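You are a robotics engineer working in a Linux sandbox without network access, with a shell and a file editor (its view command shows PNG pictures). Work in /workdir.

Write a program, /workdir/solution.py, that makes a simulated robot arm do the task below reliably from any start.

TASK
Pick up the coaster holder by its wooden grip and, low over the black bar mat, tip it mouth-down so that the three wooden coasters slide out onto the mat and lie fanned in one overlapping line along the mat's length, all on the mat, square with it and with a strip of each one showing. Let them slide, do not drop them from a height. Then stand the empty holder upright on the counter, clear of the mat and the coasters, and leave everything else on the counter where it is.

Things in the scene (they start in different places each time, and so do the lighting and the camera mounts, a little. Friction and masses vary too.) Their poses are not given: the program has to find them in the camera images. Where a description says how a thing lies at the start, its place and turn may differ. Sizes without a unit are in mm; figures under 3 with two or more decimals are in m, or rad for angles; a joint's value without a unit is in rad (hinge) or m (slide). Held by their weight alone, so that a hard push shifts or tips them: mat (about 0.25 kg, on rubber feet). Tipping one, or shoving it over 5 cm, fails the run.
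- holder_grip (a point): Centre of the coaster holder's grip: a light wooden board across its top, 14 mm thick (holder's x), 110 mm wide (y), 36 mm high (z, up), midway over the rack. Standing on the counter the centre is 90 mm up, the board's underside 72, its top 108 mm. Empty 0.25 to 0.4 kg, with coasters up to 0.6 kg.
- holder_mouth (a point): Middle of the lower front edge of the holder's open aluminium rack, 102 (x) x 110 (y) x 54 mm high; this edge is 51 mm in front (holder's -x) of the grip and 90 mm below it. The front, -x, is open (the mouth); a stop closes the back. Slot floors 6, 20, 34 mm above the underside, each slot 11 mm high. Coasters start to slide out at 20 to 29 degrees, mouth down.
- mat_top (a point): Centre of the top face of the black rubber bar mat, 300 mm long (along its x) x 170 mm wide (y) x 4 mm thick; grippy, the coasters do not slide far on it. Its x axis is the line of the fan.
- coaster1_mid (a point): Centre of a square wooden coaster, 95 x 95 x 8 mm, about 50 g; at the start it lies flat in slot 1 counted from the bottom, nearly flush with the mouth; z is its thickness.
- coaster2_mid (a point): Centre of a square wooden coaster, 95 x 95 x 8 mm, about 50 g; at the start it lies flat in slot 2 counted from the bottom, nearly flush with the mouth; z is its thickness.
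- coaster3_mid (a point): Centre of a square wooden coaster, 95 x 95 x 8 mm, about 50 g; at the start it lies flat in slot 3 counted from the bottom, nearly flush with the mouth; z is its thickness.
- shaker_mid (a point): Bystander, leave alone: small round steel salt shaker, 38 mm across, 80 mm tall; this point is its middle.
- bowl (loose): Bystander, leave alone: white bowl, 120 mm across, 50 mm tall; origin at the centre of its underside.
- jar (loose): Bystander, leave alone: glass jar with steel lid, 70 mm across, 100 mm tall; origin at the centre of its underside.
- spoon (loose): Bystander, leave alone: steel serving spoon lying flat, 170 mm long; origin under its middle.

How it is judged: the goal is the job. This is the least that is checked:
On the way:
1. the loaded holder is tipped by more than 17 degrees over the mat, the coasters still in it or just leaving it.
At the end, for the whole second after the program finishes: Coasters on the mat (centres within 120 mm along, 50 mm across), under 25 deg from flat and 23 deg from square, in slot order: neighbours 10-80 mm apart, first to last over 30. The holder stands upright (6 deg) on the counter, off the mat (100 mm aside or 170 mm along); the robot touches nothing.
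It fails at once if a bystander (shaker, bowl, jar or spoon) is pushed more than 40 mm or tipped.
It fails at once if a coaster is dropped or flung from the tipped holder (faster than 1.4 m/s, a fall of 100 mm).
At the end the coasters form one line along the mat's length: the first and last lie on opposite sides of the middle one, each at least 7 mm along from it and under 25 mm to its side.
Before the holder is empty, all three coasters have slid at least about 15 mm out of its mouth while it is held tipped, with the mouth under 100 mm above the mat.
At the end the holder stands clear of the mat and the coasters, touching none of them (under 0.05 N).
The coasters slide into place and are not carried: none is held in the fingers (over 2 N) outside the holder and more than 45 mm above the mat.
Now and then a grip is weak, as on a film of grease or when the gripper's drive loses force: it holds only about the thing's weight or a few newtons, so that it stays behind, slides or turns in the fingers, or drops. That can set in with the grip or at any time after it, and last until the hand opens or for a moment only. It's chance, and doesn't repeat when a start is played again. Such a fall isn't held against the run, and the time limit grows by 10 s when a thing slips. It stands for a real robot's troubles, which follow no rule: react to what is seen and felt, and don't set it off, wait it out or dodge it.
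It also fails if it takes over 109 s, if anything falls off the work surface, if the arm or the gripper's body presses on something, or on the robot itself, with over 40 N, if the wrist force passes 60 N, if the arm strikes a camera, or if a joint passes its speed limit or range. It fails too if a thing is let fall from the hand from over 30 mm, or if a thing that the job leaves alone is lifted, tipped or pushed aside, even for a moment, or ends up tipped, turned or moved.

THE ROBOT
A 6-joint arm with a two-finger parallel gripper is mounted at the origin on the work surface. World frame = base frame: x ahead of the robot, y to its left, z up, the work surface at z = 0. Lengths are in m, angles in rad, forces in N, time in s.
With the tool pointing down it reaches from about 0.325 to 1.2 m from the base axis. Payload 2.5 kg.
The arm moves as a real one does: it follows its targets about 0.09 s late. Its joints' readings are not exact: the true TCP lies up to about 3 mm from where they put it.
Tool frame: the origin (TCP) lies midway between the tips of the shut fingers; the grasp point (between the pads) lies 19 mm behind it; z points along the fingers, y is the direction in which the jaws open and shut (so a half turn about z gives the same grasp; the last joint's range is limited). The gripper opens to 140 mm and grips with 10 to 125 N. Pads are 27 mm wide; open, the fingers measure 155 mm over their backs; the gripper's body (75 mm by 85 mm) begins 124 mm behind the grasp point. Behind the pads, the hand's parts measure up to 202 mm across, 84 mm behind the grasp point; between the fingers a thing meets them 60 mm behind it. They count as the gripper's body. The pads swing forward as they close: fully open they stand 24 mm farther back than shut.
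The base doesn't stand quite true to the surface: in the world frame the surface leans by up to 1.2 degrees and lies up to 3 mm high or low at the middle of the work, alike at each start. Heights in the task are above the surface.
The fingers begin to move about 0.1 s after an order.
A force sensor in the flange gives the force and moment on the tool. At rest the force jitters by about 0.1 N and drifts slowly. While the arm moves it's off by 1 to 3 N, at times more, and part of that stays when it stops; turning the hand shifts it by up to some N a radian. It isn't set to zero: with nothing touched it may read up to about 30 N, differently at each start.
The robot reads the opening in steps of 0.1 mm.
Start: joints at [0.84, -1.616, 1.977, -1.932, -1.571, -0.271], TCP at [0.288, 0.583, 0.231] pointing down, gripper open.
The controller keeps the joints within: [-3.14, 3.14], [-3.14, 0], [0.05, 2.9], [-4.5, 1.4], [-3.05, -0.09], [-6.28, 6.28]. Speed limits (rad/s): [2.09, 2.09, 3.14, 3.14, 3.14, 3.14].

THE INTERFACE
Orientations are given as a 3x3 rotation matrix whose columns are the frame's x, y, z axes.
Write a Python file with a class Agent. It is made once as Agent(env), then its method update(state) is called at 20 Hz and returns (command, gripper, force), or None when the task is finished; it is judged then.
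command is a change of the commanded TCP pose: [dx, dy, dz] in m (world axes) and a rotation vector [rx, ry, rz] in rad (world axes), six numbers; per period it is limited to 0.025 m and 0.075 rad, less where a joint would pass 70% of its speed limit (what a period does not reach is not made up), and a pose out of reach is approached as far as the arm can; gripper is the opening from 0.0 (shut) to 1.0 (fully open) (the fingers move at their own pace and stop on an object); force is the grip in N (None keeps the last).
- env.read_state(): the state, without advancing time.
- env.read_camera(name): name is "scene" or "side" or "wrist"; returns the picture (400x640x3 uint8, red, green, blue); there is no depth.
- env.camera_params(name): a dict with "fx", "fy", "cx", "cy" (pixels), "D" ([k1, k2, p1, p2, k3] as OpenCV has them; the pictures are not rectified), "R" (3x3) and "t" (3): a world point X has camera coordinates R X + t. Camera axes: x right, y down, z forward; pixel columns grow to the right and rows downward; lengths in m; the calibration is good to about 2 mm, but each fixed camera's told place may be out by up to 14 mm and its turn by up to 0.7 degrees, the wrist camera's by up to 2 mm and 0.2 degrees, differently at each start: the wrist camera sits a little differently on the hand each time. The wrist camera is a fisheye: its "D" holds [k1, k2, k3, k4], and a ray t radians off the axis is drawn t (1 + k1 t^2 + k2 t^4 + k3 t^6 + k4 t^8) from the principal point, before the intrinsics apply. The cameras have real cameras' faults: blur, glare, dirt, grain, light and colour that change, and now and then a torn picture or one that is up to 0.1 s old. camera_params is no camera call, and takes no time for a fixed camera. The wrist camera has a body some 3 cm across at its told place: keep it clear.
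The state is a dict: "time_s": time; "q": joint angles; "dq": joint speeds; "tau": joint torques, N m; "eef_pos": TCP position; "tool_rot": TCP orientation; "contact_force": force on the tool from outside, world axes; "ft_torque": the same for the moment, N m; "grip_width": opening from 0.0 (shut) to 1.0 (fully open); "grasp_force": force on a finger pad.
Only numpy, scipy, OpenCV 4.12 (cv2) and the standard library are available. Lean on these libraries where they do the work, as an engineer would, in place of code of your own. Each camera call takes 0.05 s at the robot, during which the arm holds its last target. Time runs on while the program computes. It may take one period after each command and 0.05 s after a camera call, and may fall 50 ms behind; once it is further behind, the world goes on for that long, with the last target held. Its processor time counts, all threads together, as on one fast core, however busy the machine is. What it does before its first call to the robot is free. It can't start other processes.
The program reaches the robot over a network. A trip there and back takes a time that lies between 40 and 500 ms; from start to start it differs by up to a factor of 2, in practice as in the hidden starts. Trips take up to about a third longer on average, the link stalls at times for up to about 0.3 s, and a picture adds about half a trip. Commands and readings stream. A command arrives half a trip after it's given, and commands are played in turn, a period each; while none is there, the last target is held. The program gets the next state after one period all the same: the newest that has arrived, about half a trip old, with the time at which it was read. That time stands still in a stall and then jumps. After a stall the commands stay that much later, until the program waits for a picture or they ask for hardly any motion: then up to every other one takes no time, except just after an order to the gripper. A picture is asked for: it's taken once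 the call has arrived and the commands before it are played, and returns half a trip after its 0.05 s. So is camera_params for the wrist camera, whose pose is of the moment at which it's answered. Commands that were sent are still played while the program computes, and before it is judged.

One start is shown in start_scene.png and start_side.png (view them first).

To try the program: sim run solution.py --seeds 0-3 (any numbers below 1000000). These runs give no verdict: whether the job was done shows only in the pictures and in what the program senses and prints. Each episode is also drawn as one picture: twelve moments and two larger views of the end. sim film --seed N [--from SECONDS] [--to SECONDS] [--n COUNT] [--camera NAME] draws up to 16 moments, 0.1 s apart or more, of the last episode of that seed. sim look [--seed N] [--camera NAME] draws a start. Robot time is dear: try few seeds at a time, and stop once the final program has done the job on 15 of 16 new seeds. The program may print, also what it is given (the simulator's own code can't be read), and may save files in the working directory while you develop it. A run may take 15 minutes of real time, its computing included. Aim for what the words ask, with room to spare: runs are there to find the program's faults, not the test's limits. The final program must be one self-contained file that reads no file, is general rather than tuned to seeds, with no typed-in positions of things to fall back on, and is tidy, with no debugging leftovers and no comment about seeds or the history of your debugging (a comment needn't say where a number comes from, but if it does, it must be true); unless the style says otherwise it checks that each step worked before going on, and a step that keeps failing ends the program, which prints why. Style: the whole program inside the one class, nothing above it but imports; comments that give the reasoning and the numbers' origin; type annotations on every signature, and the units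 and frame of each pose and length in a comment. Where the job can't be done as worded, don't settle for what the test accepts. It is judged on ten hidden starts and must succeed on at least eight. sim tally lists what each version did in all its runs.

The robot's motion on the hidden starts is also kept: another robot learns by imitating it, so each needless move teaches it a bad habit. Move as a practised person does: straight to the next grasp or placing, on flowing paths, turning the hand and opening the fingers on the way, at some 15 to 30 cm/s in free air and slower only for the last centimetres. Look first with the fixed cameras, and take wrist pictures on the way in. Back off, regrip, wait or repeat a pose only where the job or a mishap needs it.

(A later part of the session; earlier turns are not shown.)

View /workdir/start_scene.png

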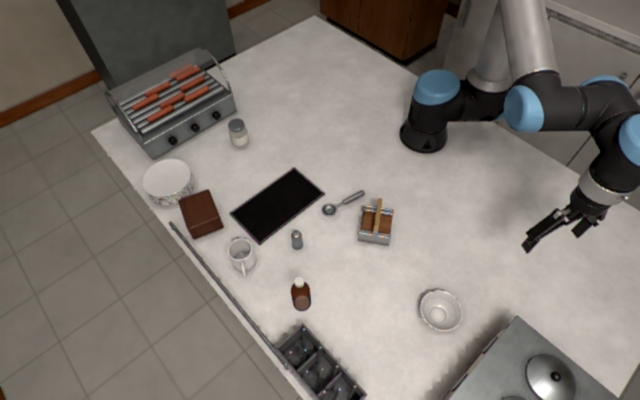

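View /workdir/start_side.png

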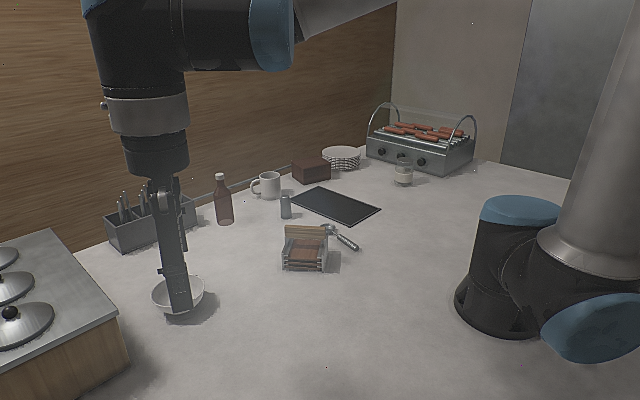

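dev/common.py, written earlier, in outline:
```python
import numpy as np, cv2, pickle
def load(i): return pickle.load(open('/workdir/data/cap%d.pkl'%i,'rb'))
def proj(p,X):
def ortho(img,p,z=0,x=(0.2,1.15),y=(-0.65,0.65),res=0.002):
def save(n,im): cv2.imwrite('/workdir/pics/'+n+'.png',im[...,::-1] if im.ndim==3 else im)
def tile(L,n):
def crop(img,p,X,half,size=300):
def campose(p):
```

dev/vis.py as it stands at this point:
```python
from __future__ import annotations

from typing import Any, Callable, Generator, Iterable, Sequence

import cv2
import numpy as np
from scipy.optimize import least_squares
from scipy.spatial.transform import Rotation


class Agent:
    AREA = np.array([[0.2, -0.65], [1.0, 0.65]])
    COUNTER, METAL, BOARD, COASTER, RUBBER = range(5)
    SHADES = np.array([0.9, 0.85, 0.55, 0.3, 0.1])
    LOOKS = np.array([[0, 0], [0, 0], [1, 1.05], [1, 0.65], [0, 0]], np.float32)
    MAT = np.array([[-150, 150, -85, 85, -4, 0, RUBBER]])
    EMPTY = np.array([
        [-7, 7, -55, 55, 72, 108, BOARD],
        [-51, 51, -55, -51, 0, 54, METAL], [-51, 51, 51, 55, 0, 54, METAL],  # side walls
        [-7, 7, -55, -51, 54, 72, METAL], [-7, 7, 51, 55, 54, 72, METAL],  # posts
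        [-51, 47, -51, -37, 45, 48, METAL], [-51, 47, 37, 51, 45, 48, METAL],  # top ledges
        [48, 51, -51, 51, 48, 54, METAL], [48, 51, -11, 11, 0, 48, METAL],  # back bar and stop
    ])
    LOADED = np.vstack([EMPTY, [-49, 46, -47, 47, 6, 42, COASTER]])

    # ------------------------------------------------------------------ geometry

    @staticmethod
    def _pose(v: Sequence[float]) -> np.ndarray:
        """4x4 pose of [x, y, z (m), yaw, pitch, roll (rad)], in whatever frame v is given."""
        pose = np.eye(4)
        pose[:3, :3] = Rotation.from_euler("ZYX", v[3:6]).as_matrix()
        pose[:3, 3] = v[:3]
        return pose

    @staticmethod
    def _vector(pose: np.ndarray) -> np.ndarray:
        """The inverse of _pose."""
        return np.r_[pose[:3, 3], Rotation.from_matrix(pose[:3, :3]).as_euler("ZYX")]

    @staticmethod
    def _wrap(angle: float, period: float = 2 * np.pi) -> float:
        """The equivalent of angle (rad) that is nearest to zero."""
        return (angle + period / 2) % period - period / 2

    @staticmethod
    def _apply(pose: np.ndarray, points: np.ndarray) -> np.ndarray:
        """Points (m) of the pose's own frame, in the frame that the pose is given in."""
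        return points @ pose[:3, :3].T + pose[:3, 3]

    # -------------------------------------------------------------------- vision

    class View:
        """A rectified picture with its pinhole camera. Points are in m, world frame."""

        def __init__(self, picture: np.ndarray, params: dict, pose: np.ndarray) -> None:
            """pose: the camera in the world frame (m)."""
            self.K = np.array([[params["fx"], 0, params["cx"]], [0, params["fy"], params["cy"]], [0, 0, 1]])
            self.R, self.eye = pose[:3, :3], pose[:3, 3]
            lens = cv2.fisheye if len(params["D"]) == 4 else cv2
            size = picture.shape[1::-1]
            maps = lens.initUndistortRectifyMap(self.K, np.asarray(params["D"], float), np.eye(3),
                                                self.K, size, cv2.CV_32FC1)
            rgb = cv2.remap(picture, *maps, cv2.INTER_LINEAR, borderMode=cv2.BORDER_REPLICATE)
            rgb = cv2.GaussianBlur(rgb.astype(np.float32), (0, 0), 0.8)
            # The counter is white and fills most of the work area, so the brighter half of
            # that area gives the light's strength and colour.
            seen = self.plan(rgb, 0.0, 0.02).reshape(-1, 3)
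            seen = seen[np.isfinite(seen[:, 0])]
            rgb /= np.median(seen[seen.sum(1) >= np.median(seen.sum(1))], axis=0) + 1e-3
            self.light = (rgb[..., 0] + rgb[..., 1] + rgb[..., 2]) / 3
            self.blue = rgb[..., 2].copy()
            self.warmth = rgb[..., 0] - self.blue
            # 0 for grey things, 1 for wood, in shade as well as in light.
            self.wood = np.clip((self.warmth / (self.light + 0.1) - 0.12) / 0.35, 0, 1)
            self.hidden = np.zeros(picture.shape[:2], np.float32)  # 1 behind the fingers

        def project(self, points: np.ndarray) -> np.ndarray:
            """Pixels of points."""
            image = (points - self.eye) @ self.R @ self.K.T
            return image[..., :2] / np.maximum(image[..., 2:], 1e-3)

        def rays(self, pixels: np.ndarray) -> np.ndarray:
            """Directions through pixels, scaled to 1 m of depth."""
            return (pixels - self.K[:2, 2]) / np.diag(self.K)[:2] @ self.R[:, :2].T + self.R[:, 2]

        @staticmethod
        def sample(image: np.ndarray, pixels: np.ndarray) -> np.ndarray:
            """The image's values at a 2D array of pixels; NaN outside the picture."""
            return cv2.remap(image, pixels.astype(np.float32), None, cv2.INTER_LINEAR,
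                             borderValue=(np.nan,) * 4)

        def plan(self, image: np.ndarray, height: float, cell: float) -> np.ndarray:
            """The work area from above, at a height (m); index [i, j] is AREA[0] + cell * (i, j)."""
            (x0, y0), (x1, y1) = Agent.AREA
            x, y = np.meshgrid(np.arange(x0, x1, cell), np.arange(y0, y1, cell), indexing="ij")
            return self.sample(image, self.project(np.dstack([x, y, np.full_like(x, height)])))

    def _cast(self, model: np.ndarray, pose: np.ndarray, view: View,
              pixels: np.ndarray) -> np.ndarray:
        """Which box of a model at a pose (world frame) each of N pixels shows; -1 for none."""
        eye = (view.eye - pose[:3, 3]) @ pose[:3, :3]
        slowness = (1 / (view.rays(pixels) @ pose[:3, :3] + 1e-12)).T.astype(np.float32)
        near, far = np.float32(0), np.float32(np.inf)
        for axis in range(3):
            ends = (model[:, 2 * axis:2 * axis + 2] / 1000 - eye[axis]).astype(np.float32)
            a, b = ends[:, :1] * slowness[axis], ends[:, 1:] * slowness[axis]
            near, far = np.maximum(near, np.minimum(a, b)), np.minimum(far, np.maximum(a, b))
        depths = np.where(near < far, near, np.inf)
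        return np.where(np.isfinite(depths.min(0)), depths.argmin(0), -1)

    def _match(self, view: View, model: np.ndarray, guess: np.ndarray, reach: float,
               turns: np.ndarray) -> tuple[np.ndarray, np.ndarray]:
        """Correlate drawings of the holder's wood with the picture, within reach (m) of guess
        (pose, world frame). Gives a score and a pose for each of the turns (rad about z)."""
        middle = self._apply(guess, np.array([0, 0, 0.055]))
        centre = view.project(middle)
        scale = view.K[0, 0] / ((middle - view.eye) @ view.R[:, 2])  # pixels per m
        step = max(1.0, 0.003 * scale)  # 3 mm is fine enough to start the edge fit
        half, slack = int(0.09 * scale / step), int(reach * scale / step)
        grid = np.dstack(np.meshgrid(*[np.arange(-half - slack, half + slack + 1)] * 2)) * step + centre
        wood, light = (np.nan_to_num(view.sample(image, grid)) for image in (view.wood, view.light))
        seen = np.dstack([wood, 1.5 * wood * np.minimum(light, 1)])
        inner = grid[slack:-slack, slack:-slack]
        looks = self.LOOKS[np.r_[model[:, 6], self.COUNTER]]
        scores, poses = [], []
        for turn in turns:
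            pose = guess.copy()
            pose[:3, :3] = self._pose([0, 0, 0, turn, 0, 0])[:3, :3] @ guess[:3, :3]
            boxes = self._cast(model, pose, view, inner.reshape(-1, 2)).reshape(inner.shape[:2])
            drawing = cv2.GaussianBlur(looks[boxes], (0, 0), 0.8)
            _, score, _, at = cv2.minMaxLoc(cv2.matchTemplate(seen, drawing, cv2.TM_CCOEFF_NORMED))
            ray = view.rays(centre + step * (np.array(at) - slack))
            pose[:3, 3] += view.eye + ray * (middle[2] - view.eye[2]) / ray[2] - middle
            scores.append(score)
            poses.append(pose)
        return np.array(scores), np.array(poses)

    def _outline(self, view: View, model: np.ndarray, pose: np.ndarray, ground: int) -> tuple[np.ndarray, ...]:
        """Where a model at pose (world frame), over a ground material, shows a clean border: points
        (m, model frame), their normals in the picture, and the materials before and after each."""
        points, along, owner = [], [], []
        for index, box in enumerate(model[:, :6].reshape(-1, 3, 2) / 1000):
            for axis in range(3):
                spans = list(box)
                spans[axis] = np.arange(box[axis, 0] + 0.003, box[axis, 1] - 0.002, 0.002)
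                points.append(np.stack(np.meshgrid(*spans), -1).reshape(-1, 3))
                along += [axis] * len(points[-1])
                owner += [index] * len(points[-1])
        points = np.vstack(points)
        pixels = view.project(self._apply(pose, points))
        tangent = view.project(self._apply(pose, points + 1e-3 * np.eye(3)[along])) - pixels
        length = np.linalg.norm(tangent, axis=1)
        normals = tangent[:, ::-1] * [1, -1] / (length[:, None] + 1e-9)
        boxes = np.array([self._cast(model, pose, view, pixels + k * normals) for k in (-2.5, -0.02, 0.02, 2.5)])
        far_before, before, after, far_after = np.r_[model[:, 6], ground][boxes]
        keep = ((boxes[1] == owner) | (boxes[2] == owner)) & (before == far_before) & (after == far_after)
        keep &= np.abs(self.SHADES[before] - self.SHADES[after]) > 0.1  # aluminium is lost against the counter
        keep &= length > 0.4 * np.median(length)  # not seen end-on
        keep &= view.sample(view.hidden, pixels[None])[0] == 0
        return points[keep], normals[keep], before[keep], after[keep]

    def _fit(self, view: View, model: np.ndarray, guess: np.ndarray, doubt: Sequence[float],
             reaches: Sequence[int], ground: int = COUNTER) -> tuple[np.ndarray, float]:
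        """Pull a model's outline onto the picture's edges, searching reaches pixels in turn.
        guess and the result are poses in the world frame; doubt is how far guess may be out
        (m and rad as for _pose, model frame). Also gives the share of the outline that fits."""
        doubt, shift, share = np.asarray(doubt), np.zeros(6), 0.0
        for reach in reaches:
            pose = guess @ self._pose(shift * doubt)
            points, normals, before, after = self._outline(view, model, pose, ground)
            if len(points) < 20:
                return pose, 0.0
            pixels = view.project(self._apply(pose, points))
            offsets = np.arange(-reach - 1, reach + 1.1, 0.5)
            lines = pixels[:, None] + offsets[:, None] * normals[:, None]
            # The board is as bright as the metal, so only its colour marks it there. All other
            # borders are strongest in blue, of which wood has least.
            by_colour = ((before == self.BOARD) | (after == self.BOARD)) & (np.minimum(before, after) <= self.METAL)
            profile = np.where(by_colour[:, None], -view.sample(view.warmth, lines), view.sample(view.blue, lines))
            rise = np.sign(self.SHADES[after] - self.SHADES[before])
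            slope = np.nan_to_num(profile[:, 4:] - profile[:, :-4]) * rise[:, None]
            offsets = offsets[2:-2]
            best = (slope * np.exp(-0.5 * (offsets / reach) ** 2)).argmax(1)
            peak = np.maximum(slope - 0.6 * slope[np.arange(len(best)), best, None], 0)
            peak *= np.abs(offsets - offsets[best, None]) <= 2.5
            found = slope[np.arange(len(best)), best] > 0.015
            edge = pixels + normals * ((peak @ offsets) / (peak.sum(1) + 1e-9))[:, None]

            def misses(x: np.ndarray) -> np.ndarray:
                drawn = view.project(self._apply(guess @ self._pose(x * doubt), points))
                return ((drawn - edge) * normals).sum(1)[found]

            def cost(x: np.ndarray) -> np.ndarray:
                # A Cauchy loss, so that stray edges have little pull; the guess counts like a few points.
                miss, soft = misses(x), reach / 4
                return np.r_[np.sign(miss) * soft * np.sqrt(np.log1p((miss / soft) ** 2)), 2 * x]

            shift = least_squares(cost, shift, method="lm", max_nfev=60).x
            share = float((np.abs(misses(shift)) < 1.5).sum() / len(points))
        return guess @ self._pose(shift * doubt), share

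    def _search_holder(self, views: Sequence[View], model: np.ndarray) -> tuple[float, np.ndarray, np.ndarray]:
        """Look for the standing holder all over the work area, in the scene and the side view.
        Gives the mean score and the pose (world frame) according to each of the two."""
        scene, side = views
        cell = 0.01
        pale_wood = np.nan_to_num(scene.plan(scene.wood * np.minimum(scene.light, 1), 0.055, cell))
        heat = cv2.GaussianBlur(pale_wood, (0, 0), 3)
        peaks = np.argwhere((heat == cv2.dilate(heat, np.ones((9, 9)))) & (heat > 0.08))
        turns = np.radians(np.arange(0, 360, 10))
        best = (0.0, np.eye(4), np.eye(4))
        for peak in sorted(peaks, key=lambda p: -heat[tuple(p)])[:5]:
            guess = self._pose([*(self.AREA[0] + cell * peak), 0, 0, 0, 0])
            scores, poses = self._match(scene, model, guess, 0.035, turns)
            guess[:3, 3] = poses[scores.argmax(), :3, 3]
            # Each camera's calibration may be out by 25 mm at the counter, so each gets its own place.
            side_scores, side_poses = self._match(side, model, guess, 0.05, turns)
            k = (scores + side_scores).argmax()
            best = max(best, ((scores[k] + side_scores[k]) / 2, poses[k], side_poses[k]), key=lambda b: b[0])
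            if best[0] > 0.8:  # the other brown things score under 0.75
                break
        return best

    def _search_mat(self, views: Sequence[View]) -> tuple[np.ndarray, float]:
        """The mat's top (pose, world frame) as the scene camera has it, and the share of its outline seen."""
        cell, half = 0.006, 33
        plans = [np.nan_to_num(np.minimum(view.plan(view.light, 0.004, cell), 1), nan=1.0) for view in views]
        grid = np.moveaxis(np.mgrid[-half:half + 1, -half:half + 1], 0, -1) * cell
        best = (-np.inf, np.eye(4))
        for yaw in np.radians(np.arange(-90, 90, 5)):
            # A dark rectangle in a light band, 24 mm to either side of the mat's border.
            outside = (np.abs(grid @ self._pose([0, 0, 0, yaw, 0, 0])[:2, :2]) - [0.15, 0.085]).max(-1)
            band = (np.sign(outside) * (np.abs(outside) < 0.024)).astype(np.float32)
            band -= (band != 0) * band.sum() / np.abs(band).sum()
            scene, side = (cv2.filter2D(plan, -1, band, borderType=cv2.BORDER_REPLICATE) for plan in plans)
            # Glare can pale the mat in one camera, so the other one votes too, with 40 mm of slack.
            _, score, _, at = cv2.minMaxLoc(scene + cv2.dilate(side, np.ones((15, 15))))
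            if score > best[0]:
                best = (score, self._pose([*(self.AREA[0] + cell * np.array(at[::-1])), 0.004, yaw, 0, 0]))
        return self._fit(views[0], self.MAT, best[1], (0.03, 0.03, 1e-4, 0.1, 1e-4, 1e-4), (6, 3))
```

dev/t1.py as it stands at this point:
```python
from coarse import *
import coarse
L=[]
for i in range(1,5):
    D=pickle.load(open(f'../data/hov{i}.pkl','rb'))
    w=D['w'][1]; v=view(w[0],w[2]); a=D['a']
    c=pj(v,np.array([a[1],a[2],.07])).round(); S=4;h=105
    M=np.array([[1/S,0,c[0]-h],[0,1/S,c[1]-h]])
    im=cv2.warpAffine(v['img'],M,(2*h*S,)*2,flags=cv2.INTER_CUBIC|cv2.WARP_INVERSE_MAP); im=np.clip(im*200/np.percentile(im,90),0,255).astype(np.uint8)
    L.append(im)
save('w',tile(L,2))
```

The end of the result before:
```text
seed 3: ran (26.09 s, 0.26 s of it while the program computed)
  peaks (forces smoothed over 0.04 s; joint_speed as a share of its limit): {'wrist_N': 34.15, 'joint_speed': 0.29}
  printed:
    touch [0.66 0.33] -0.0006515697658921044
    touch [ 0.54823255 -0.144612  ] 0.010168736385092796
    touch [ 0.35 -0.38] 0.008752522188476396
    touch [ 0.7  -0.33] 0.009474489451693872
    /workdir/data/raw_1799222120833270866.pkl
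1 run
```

```bash
cd /workdir/dev; cat > t3.py <<'E'
from common import *
from vis import Agent
A=Agent();L=[]
for n in ('run3','run4'):
    D=pickle.load(open(f'../data/{n}.pkl','rb')); p=[p for p in D['pics'] if p['tag']=='carry'][0]
    v=A.View(p['im'],p['p'],p['T']); print(p['tcp'][:3,3],p['st']['eef_pos'])
    for sg in(-1,1):
        X=np.array([[x,sg*y,z] for x in(-.0135,.0135) for y,z in((.007,0),(.016,0),(.007,-.065),(.03,-.04))]); cv2.fillConvexPoly(v.hidden,cv2.convexHull(v.project(A._apply(p['tcp'],X)).astype(np.int32)),1)
        X=np.array([[x,sg*y,z] for x in(-.02,.02) for y,z in((.012,-.05),(.038,-.035),(.075,-.11),(.012,-.11))]); cv2.fillConvexPoly(v.hidden,cv2.convexHull(v.project(A._apply(p['tcp'],X)).astype(np.int32)),1)
    h,sh=A._fit(v,A.LOADED,p['tcp']@p['G'],(.003,.005,.01,.02,.02,.03),(10,5,3),A.RUBBER); print(A._vector(h),sh,A._vector(np.linalg.inv(p['tcp']@p['G'])@h))
    hid=v.hidden.copy(); cv2.fillConvexPoly(v.hidden,np.array([[215,100],[425,100],[640,400],[0,400]]),1)
    m,sh=A._fit(v,A.MAT,p['mat'],(.02,.02,.02,.05,.02,.02),(20,8,3)); print(A._vector(m),sh); v.hidden=hid
    L.append(overlay(A,v,[(A.MAT,m),(A.LOADED,h,A.RUBBER)],S=3)[200:1150])
save('w',tile(L,1))
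E
python3 t3.py
```

View /workdir/pics/w.png

```text
[ 0.4893 -0.1502  0.135 ] [ 0.489  -0.15    0.1346]
[ 0.4894 -0.1504  0.065  -3.0876 -0.0087 -0.013 ] 0.8638297872340426 [-0.0001  0.0002  0.001   0.003  -0.0087 -0.013 ]
[ 0.547  -0.1461  0.0043  0.0379  0.0003 -0.0249] 0.9613733905579399
[0.6385 0.1435 0.135 ] [0.6381 0.1435 0.1346]
[ 0.637   0.1441  0.0679  2.8947 -0.0024  0.0146] 0.6782945736434108 [ 0.0016 -0.0003  0.0039  0.0002 -0.0024  0.0146]
[ 0.6918  0.1211  0.0064 -0.2566  0.0001 -0.0173] 0.98989898989899
```

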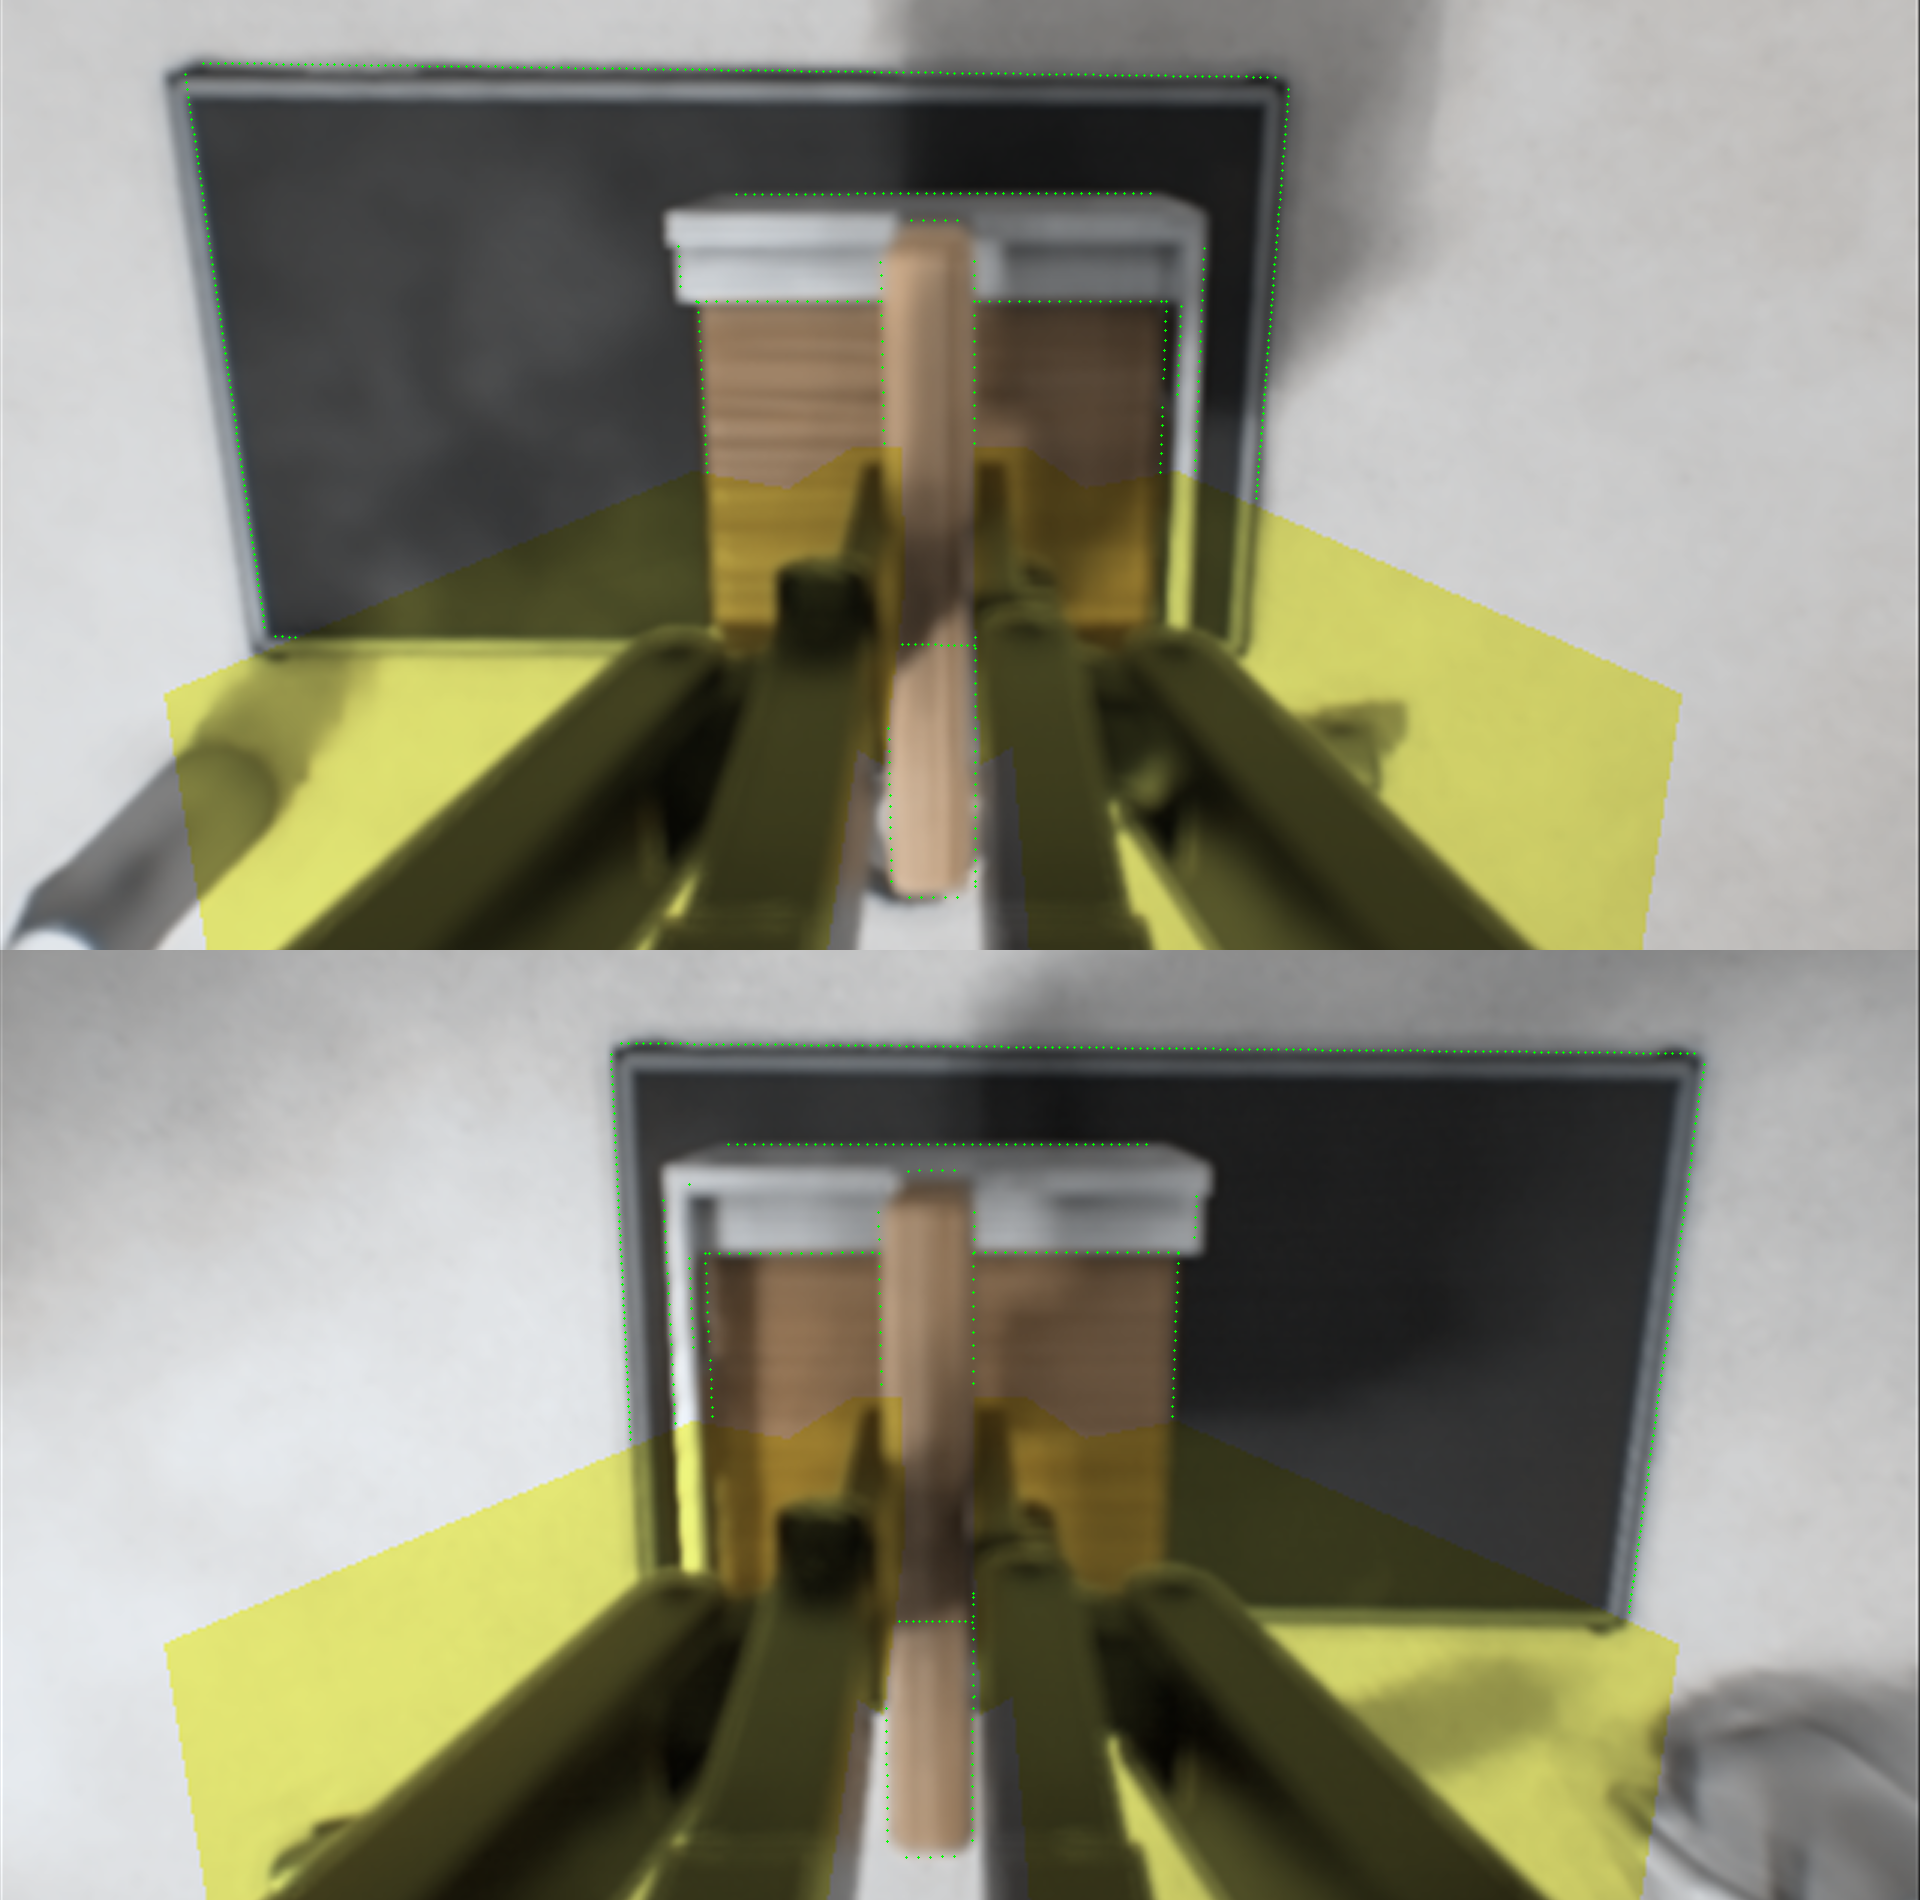

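```bash
cd /workdir/dev; python3 - <<'E'
s=open('vision.txt').read()
a=s.index('            offsets = offsets[2:-2]'); b=s.index('            peak = np.maximum')
s=s[:a]+'''            offsets = offsets[2:-2]
            best = (slope * np.exp(-0.5 * (offsets / reach) ** 2)).argmax(1)
            if model is self.MAT:
                # The mat's grey rim makes two edges. Take the first on the way out from the black.
                contrast = slope / (np.nan_to_num(profile[:, 2:-2]) + 0.05)
                marked = contrast >= 0.45 * contrast.max(1, keepdims=True)
                outward = offsets * rise[:, None]
                first = np.where(marked, outward, np.inf).min(1, keepdims=True)
                best = np.where(marked & (outward <= first + 2.5), slope, -1).argmax(1)
'''+s[b:]
open('vision.txt','w').write(s)
E
cat > head.txt <<'E'
from __future__ import annotations

from typing import Any, Generator, Sequence

import cv2
import numpy as np
from scipy.optimize import least_squares
from scipy.spatial.transform import Rotation


class Agent:
    """Pours three coasters from their holder into a fan on the bar mat, and puts the holder back.

    Lengths are in m and angles in rad unless a comment says otherwise; a pose is a 4x4 matrix.
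    Frames: world = the robot's base. Holder: origin under the middle of its base, x to its back,
    z up. Mouth: origin at the rack's lower front edge, x out of the mouth, z up. Mat: origin at
    the middle of its top, x along it away from the robot, z up.

    The steps are generators that yield one command for each control period.
    """

    Steps = Generator[np.ndarray, None, Any]
    # A leg of a move: start (s), duration (s), change of [x, y, z, yaw, pitch, roll] (m, rad).
    Leg = tuple[float, float, Sequence[float]]

    PERIOD = 0.05  # s, from the 20 Hz control rate
    SPEED = 0.3  # m/s in free air
    TURN_RATE = 1.4  # rad/s, just under the 0.075 rad that a period allows
    RAMP = 0.5  # s to reach speed: at most 1.2 m/s^2, a third of what starts a coaster sliding
    AREA = np.array([[0.2, -0.65], [1.0, 0.65]])  # corners of the searched counter, world x and y (m)

    # Heights (m) above the counter.
    HOVER = 0.155  # of the TCP for a wrist picture: the fingers clear the 108 mm holder, the camera sees it all
    PINCH = 0.071  # of the TCP in the grasp: the grip's middle (90 mm) less the grasp point's 19 mm
    CARRY = 0.12  # of the holder's base in transit: clears the shaker (80 mm), mug and jar (100 mm)

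    FIRM = 40.0  # N: tipping the full holder asks only about 6 N of the pads
    LIGHT = 10.0  # N: carries the holder, but lets it ride up in the pads when it meets the counter

    TILT = np.radians(35)  # well past the 29 degrees at which the stiffest coaster starts
    GAP = 0.011  # m from the mouth down to the mat while tipped; room for the camera's errors
    SLOT = 0.006  # m from the rack's underside up to the lowest slot's floor

    # The materials, how much blue each shows, and its expected (wood, pale wood) values.
    COUNTER, METAL, BOARD, COASTER, RUBBER = range(5)
    SHADES = np.array([0.9, 0.85, 0.55, 0.3, 0.1])
    LOOKS = np.array([[0, 0], [0, 0], [1, 1.05], [1, 0.65], [0, 0]], np.float32)
    # Models are lists of boxes [x0, x1, y0, y1, z0, z1, material], in mm in the thing's own frame.
    # The main sizes are the task's; the mat's rim, the ledges and the back are read off wrist pictures.
    MAT = np.array([[-145, 145, -80, 80, -1, 0, RUBBER]])
    EMPTY = np.array([
        [-6.6, 6.6, -54.3, 54.3, 72.5, 107.5, BOARD],  # a little undersize for its rounded edges
        [-51, 51, -55, -51, 0, 54, METAL], [-51, 51, 51, 55, 0, 54, METAL],  # side walls
        [-7, 7, -55, -51, 54, 72, METAL], [-7, 7, 51, 55, 54, 72, METAL],  # posts
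        [-51, 47, -51, -37, 45, 48, METAL], [-51, 47, 37, 51, 45, 48, METAL],  # top ledges
        [48, 51, -51, 51, 48, 54, METAL], [48, 51, -11, 11, 0, 48, METAL],  # back bar and stop
    ])
    LOADED = np.vstack([EMPTY, [-49, 46, -47.5, 47.5, 6, 42, COASTER]])

E
sed -i 's/np.r_\[model\[:, 6\], self.COUNTER\]/np.r_[model[:, 6].astype(int), self.COUNTER]/; s/np.r_\[model\[:, 6\], ground\]/np.r_[model[:, 6].astype(int), ground]/' vision.txt
python3 - <<'E'
s=open('vision.txt').read()
s=s.replace('''        def plan(self''','''        def hide(self, points: np.ndarray) -> None:
            """Mark what the convex hull of points covers as hidden."""
            cv2.fillConvexPoly(self.hidden, cv2.convexHull(self.project(points).astype(np.int32)), 1)

        def plan(self''').replace("# 1 behind the fingers","# 1 where something is in the way")
open('vision.txt','w').write(s)
E
cat >> common.py <<'E'
def plane(x,y): return .0020+.004*(x-.5)-.0155*(y-.12)
def wview(A,p,w=None):
    v=A.View(p['im'],p['p'],p['T']); w=p['st']['grip_width']*.07
    for sg in(-1,1):
        for o in ([(w,.001),(w+.01,.001),(w+.021,-.052),(w,-.16),(w+.02,-.16)],[(w,-.075),(w+.038,-.073),(w/2+.066,-.15),(w,-.15)]):
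            v.hide(A._apply(p['tcp'],np.array([[x,sg*y,z] for x in(-.015,.015) for y,z in o])))
    return v
E
cat head.txt vision.txt > vis.py; cat > t3.py <<'E'
from common import *
from vis import Agent
A=Agent();L=[]
for n in ('run3','run4'):
    D=pickle.load(open(f'../data/{n}.pkl','rb')); p=[p for p in D['pics'] if p['tag']=='carry'][0]
    v=wview(A,p)
    h,sh=A._fit(v,A.LOADED,p['tcp']@p['G'],(.003,.005,.01,.02,.02,.03),(10,5,3),A.RUBBER); print(A._vector(h),sh)
    print('flip',A._fit(v,A.LOADED,p['tcp']@p['G']@A._pose([0,0,0,np.pi,0,0]),(.003,.005,.01,.02,.02,.03),(10,5,3),A.RUBBER)[1])
    hid=v.hidden.copy(); v.hide(A._apply(h,np.array([[x,y,z] for x in(-.055,.055) for y in(-.059,.059) for z in(0,.056)])))
    m,sh=A._fit(v,A.MAT,p['mat'],(.02,.02,.02,.05,.02,.02),(24,9,4)); print(A._vector(m),sh,'true',plane(*m[:2,3])+.004); im=overlay(A,v,[(A.MAT,m)],S=2); v.hidden=hid
    L+=[im,overlay(A,v,[(A.LOADED,h,A.RUBBER)],S=2)]
save('w',tile([l[100:750,100:1100] for l in L],2))
for i in range(1,5):
    D=pickle.load(open(f'../data/hov{i}.pkl','rb'));a=D['a']
    for w in D['w']:
        T=np.eye(4);T[:3,:3]=w[1]['tool_rot'];T[:3,3]=w[1]['eef_pos']
        v=wview(A,dict(im=w[0],p=w[2],T=campose(w[2]),st=w[1],tcp=T));g=A._pose([a[1],a[2],0,a[3],0,0])
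        s,P=A._match(v,A.LOADED,g,.04,np.radians(np.arange(-12,13,4)))
        T,sh=A._fit(v,A.LOADED,P[s.argmax()],(.01,.01,.01,.1,.01,.01),(8,4,3));print(i,s.max(),A._vector(T),sh,'true',plane(*T[:2,3]))
E
python3 t3.py
```

View /workdir/pics/w.png

```text
[ 0.4893 -0.1504  0.0652 -3.0883 -0.0107 -0.0153] 0.8725099601593626
flip 0.678714859437751
[ 0.5495 -0.143   0.0103  0.0433  0.0154 -0.0238] 1.0 true 0.010275253876484647
[0.637  0.1441 0.0677 2.8933 0.0013 0.0149] 0.8111111111111111
flip 0.65
[ 0.6918  0.119   0.0032 -0.2551  0.0038 -0.0051] 1.0 true 0.006782653744113963
1 0.9454033970832825 [ 0.5338  0.1366  0.0107  0.643  -0.0154 -0.0035] 0.9731800766283525 true 0.0018778524940673397
1 0.9286627173423767 [ 0.5338  0.137   0.0098  0.6434 -0.0173 -0.004 ] 0.927710843373494 true 0.0018722174045027497
2 0.9624183177947998 [ 0.5101 -0.2738  0.0117 -0.0546 -0.0075 -0.009 ] 0.967741935483871 true 0.00814423468965643
2 0.9503899216651917 [ 0.5094 -0.2715  0.0164 -0.0575 -0.0025 -0.0047] 0.9064039408866995 true 0.008106181022342424
3 0.9630395174026489 [ 0.5026  0.1189  0.0106  0.1133 -0.0122 -0.0059] 0.8996282527881041 true 0.00202722757004105
3 0.9510669112205505 [ 0.5008  0.118   0.0013  0.1093  0.0038 -0.0042] 0.8024691358024691 true 0.0020335276495286876
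4 0.9604765176773071 [ 0.5706 -0.2259  0.0062  2.4665  0.0014  0.0046] 0.8488372093023255 true 0.007643294945053774
4 0.9344667792320251 [ 0.5708 -0.226   0.0037  2.4663  0.0041  0.0005] 0.7019607843137254 true 0.007645515343702615
```

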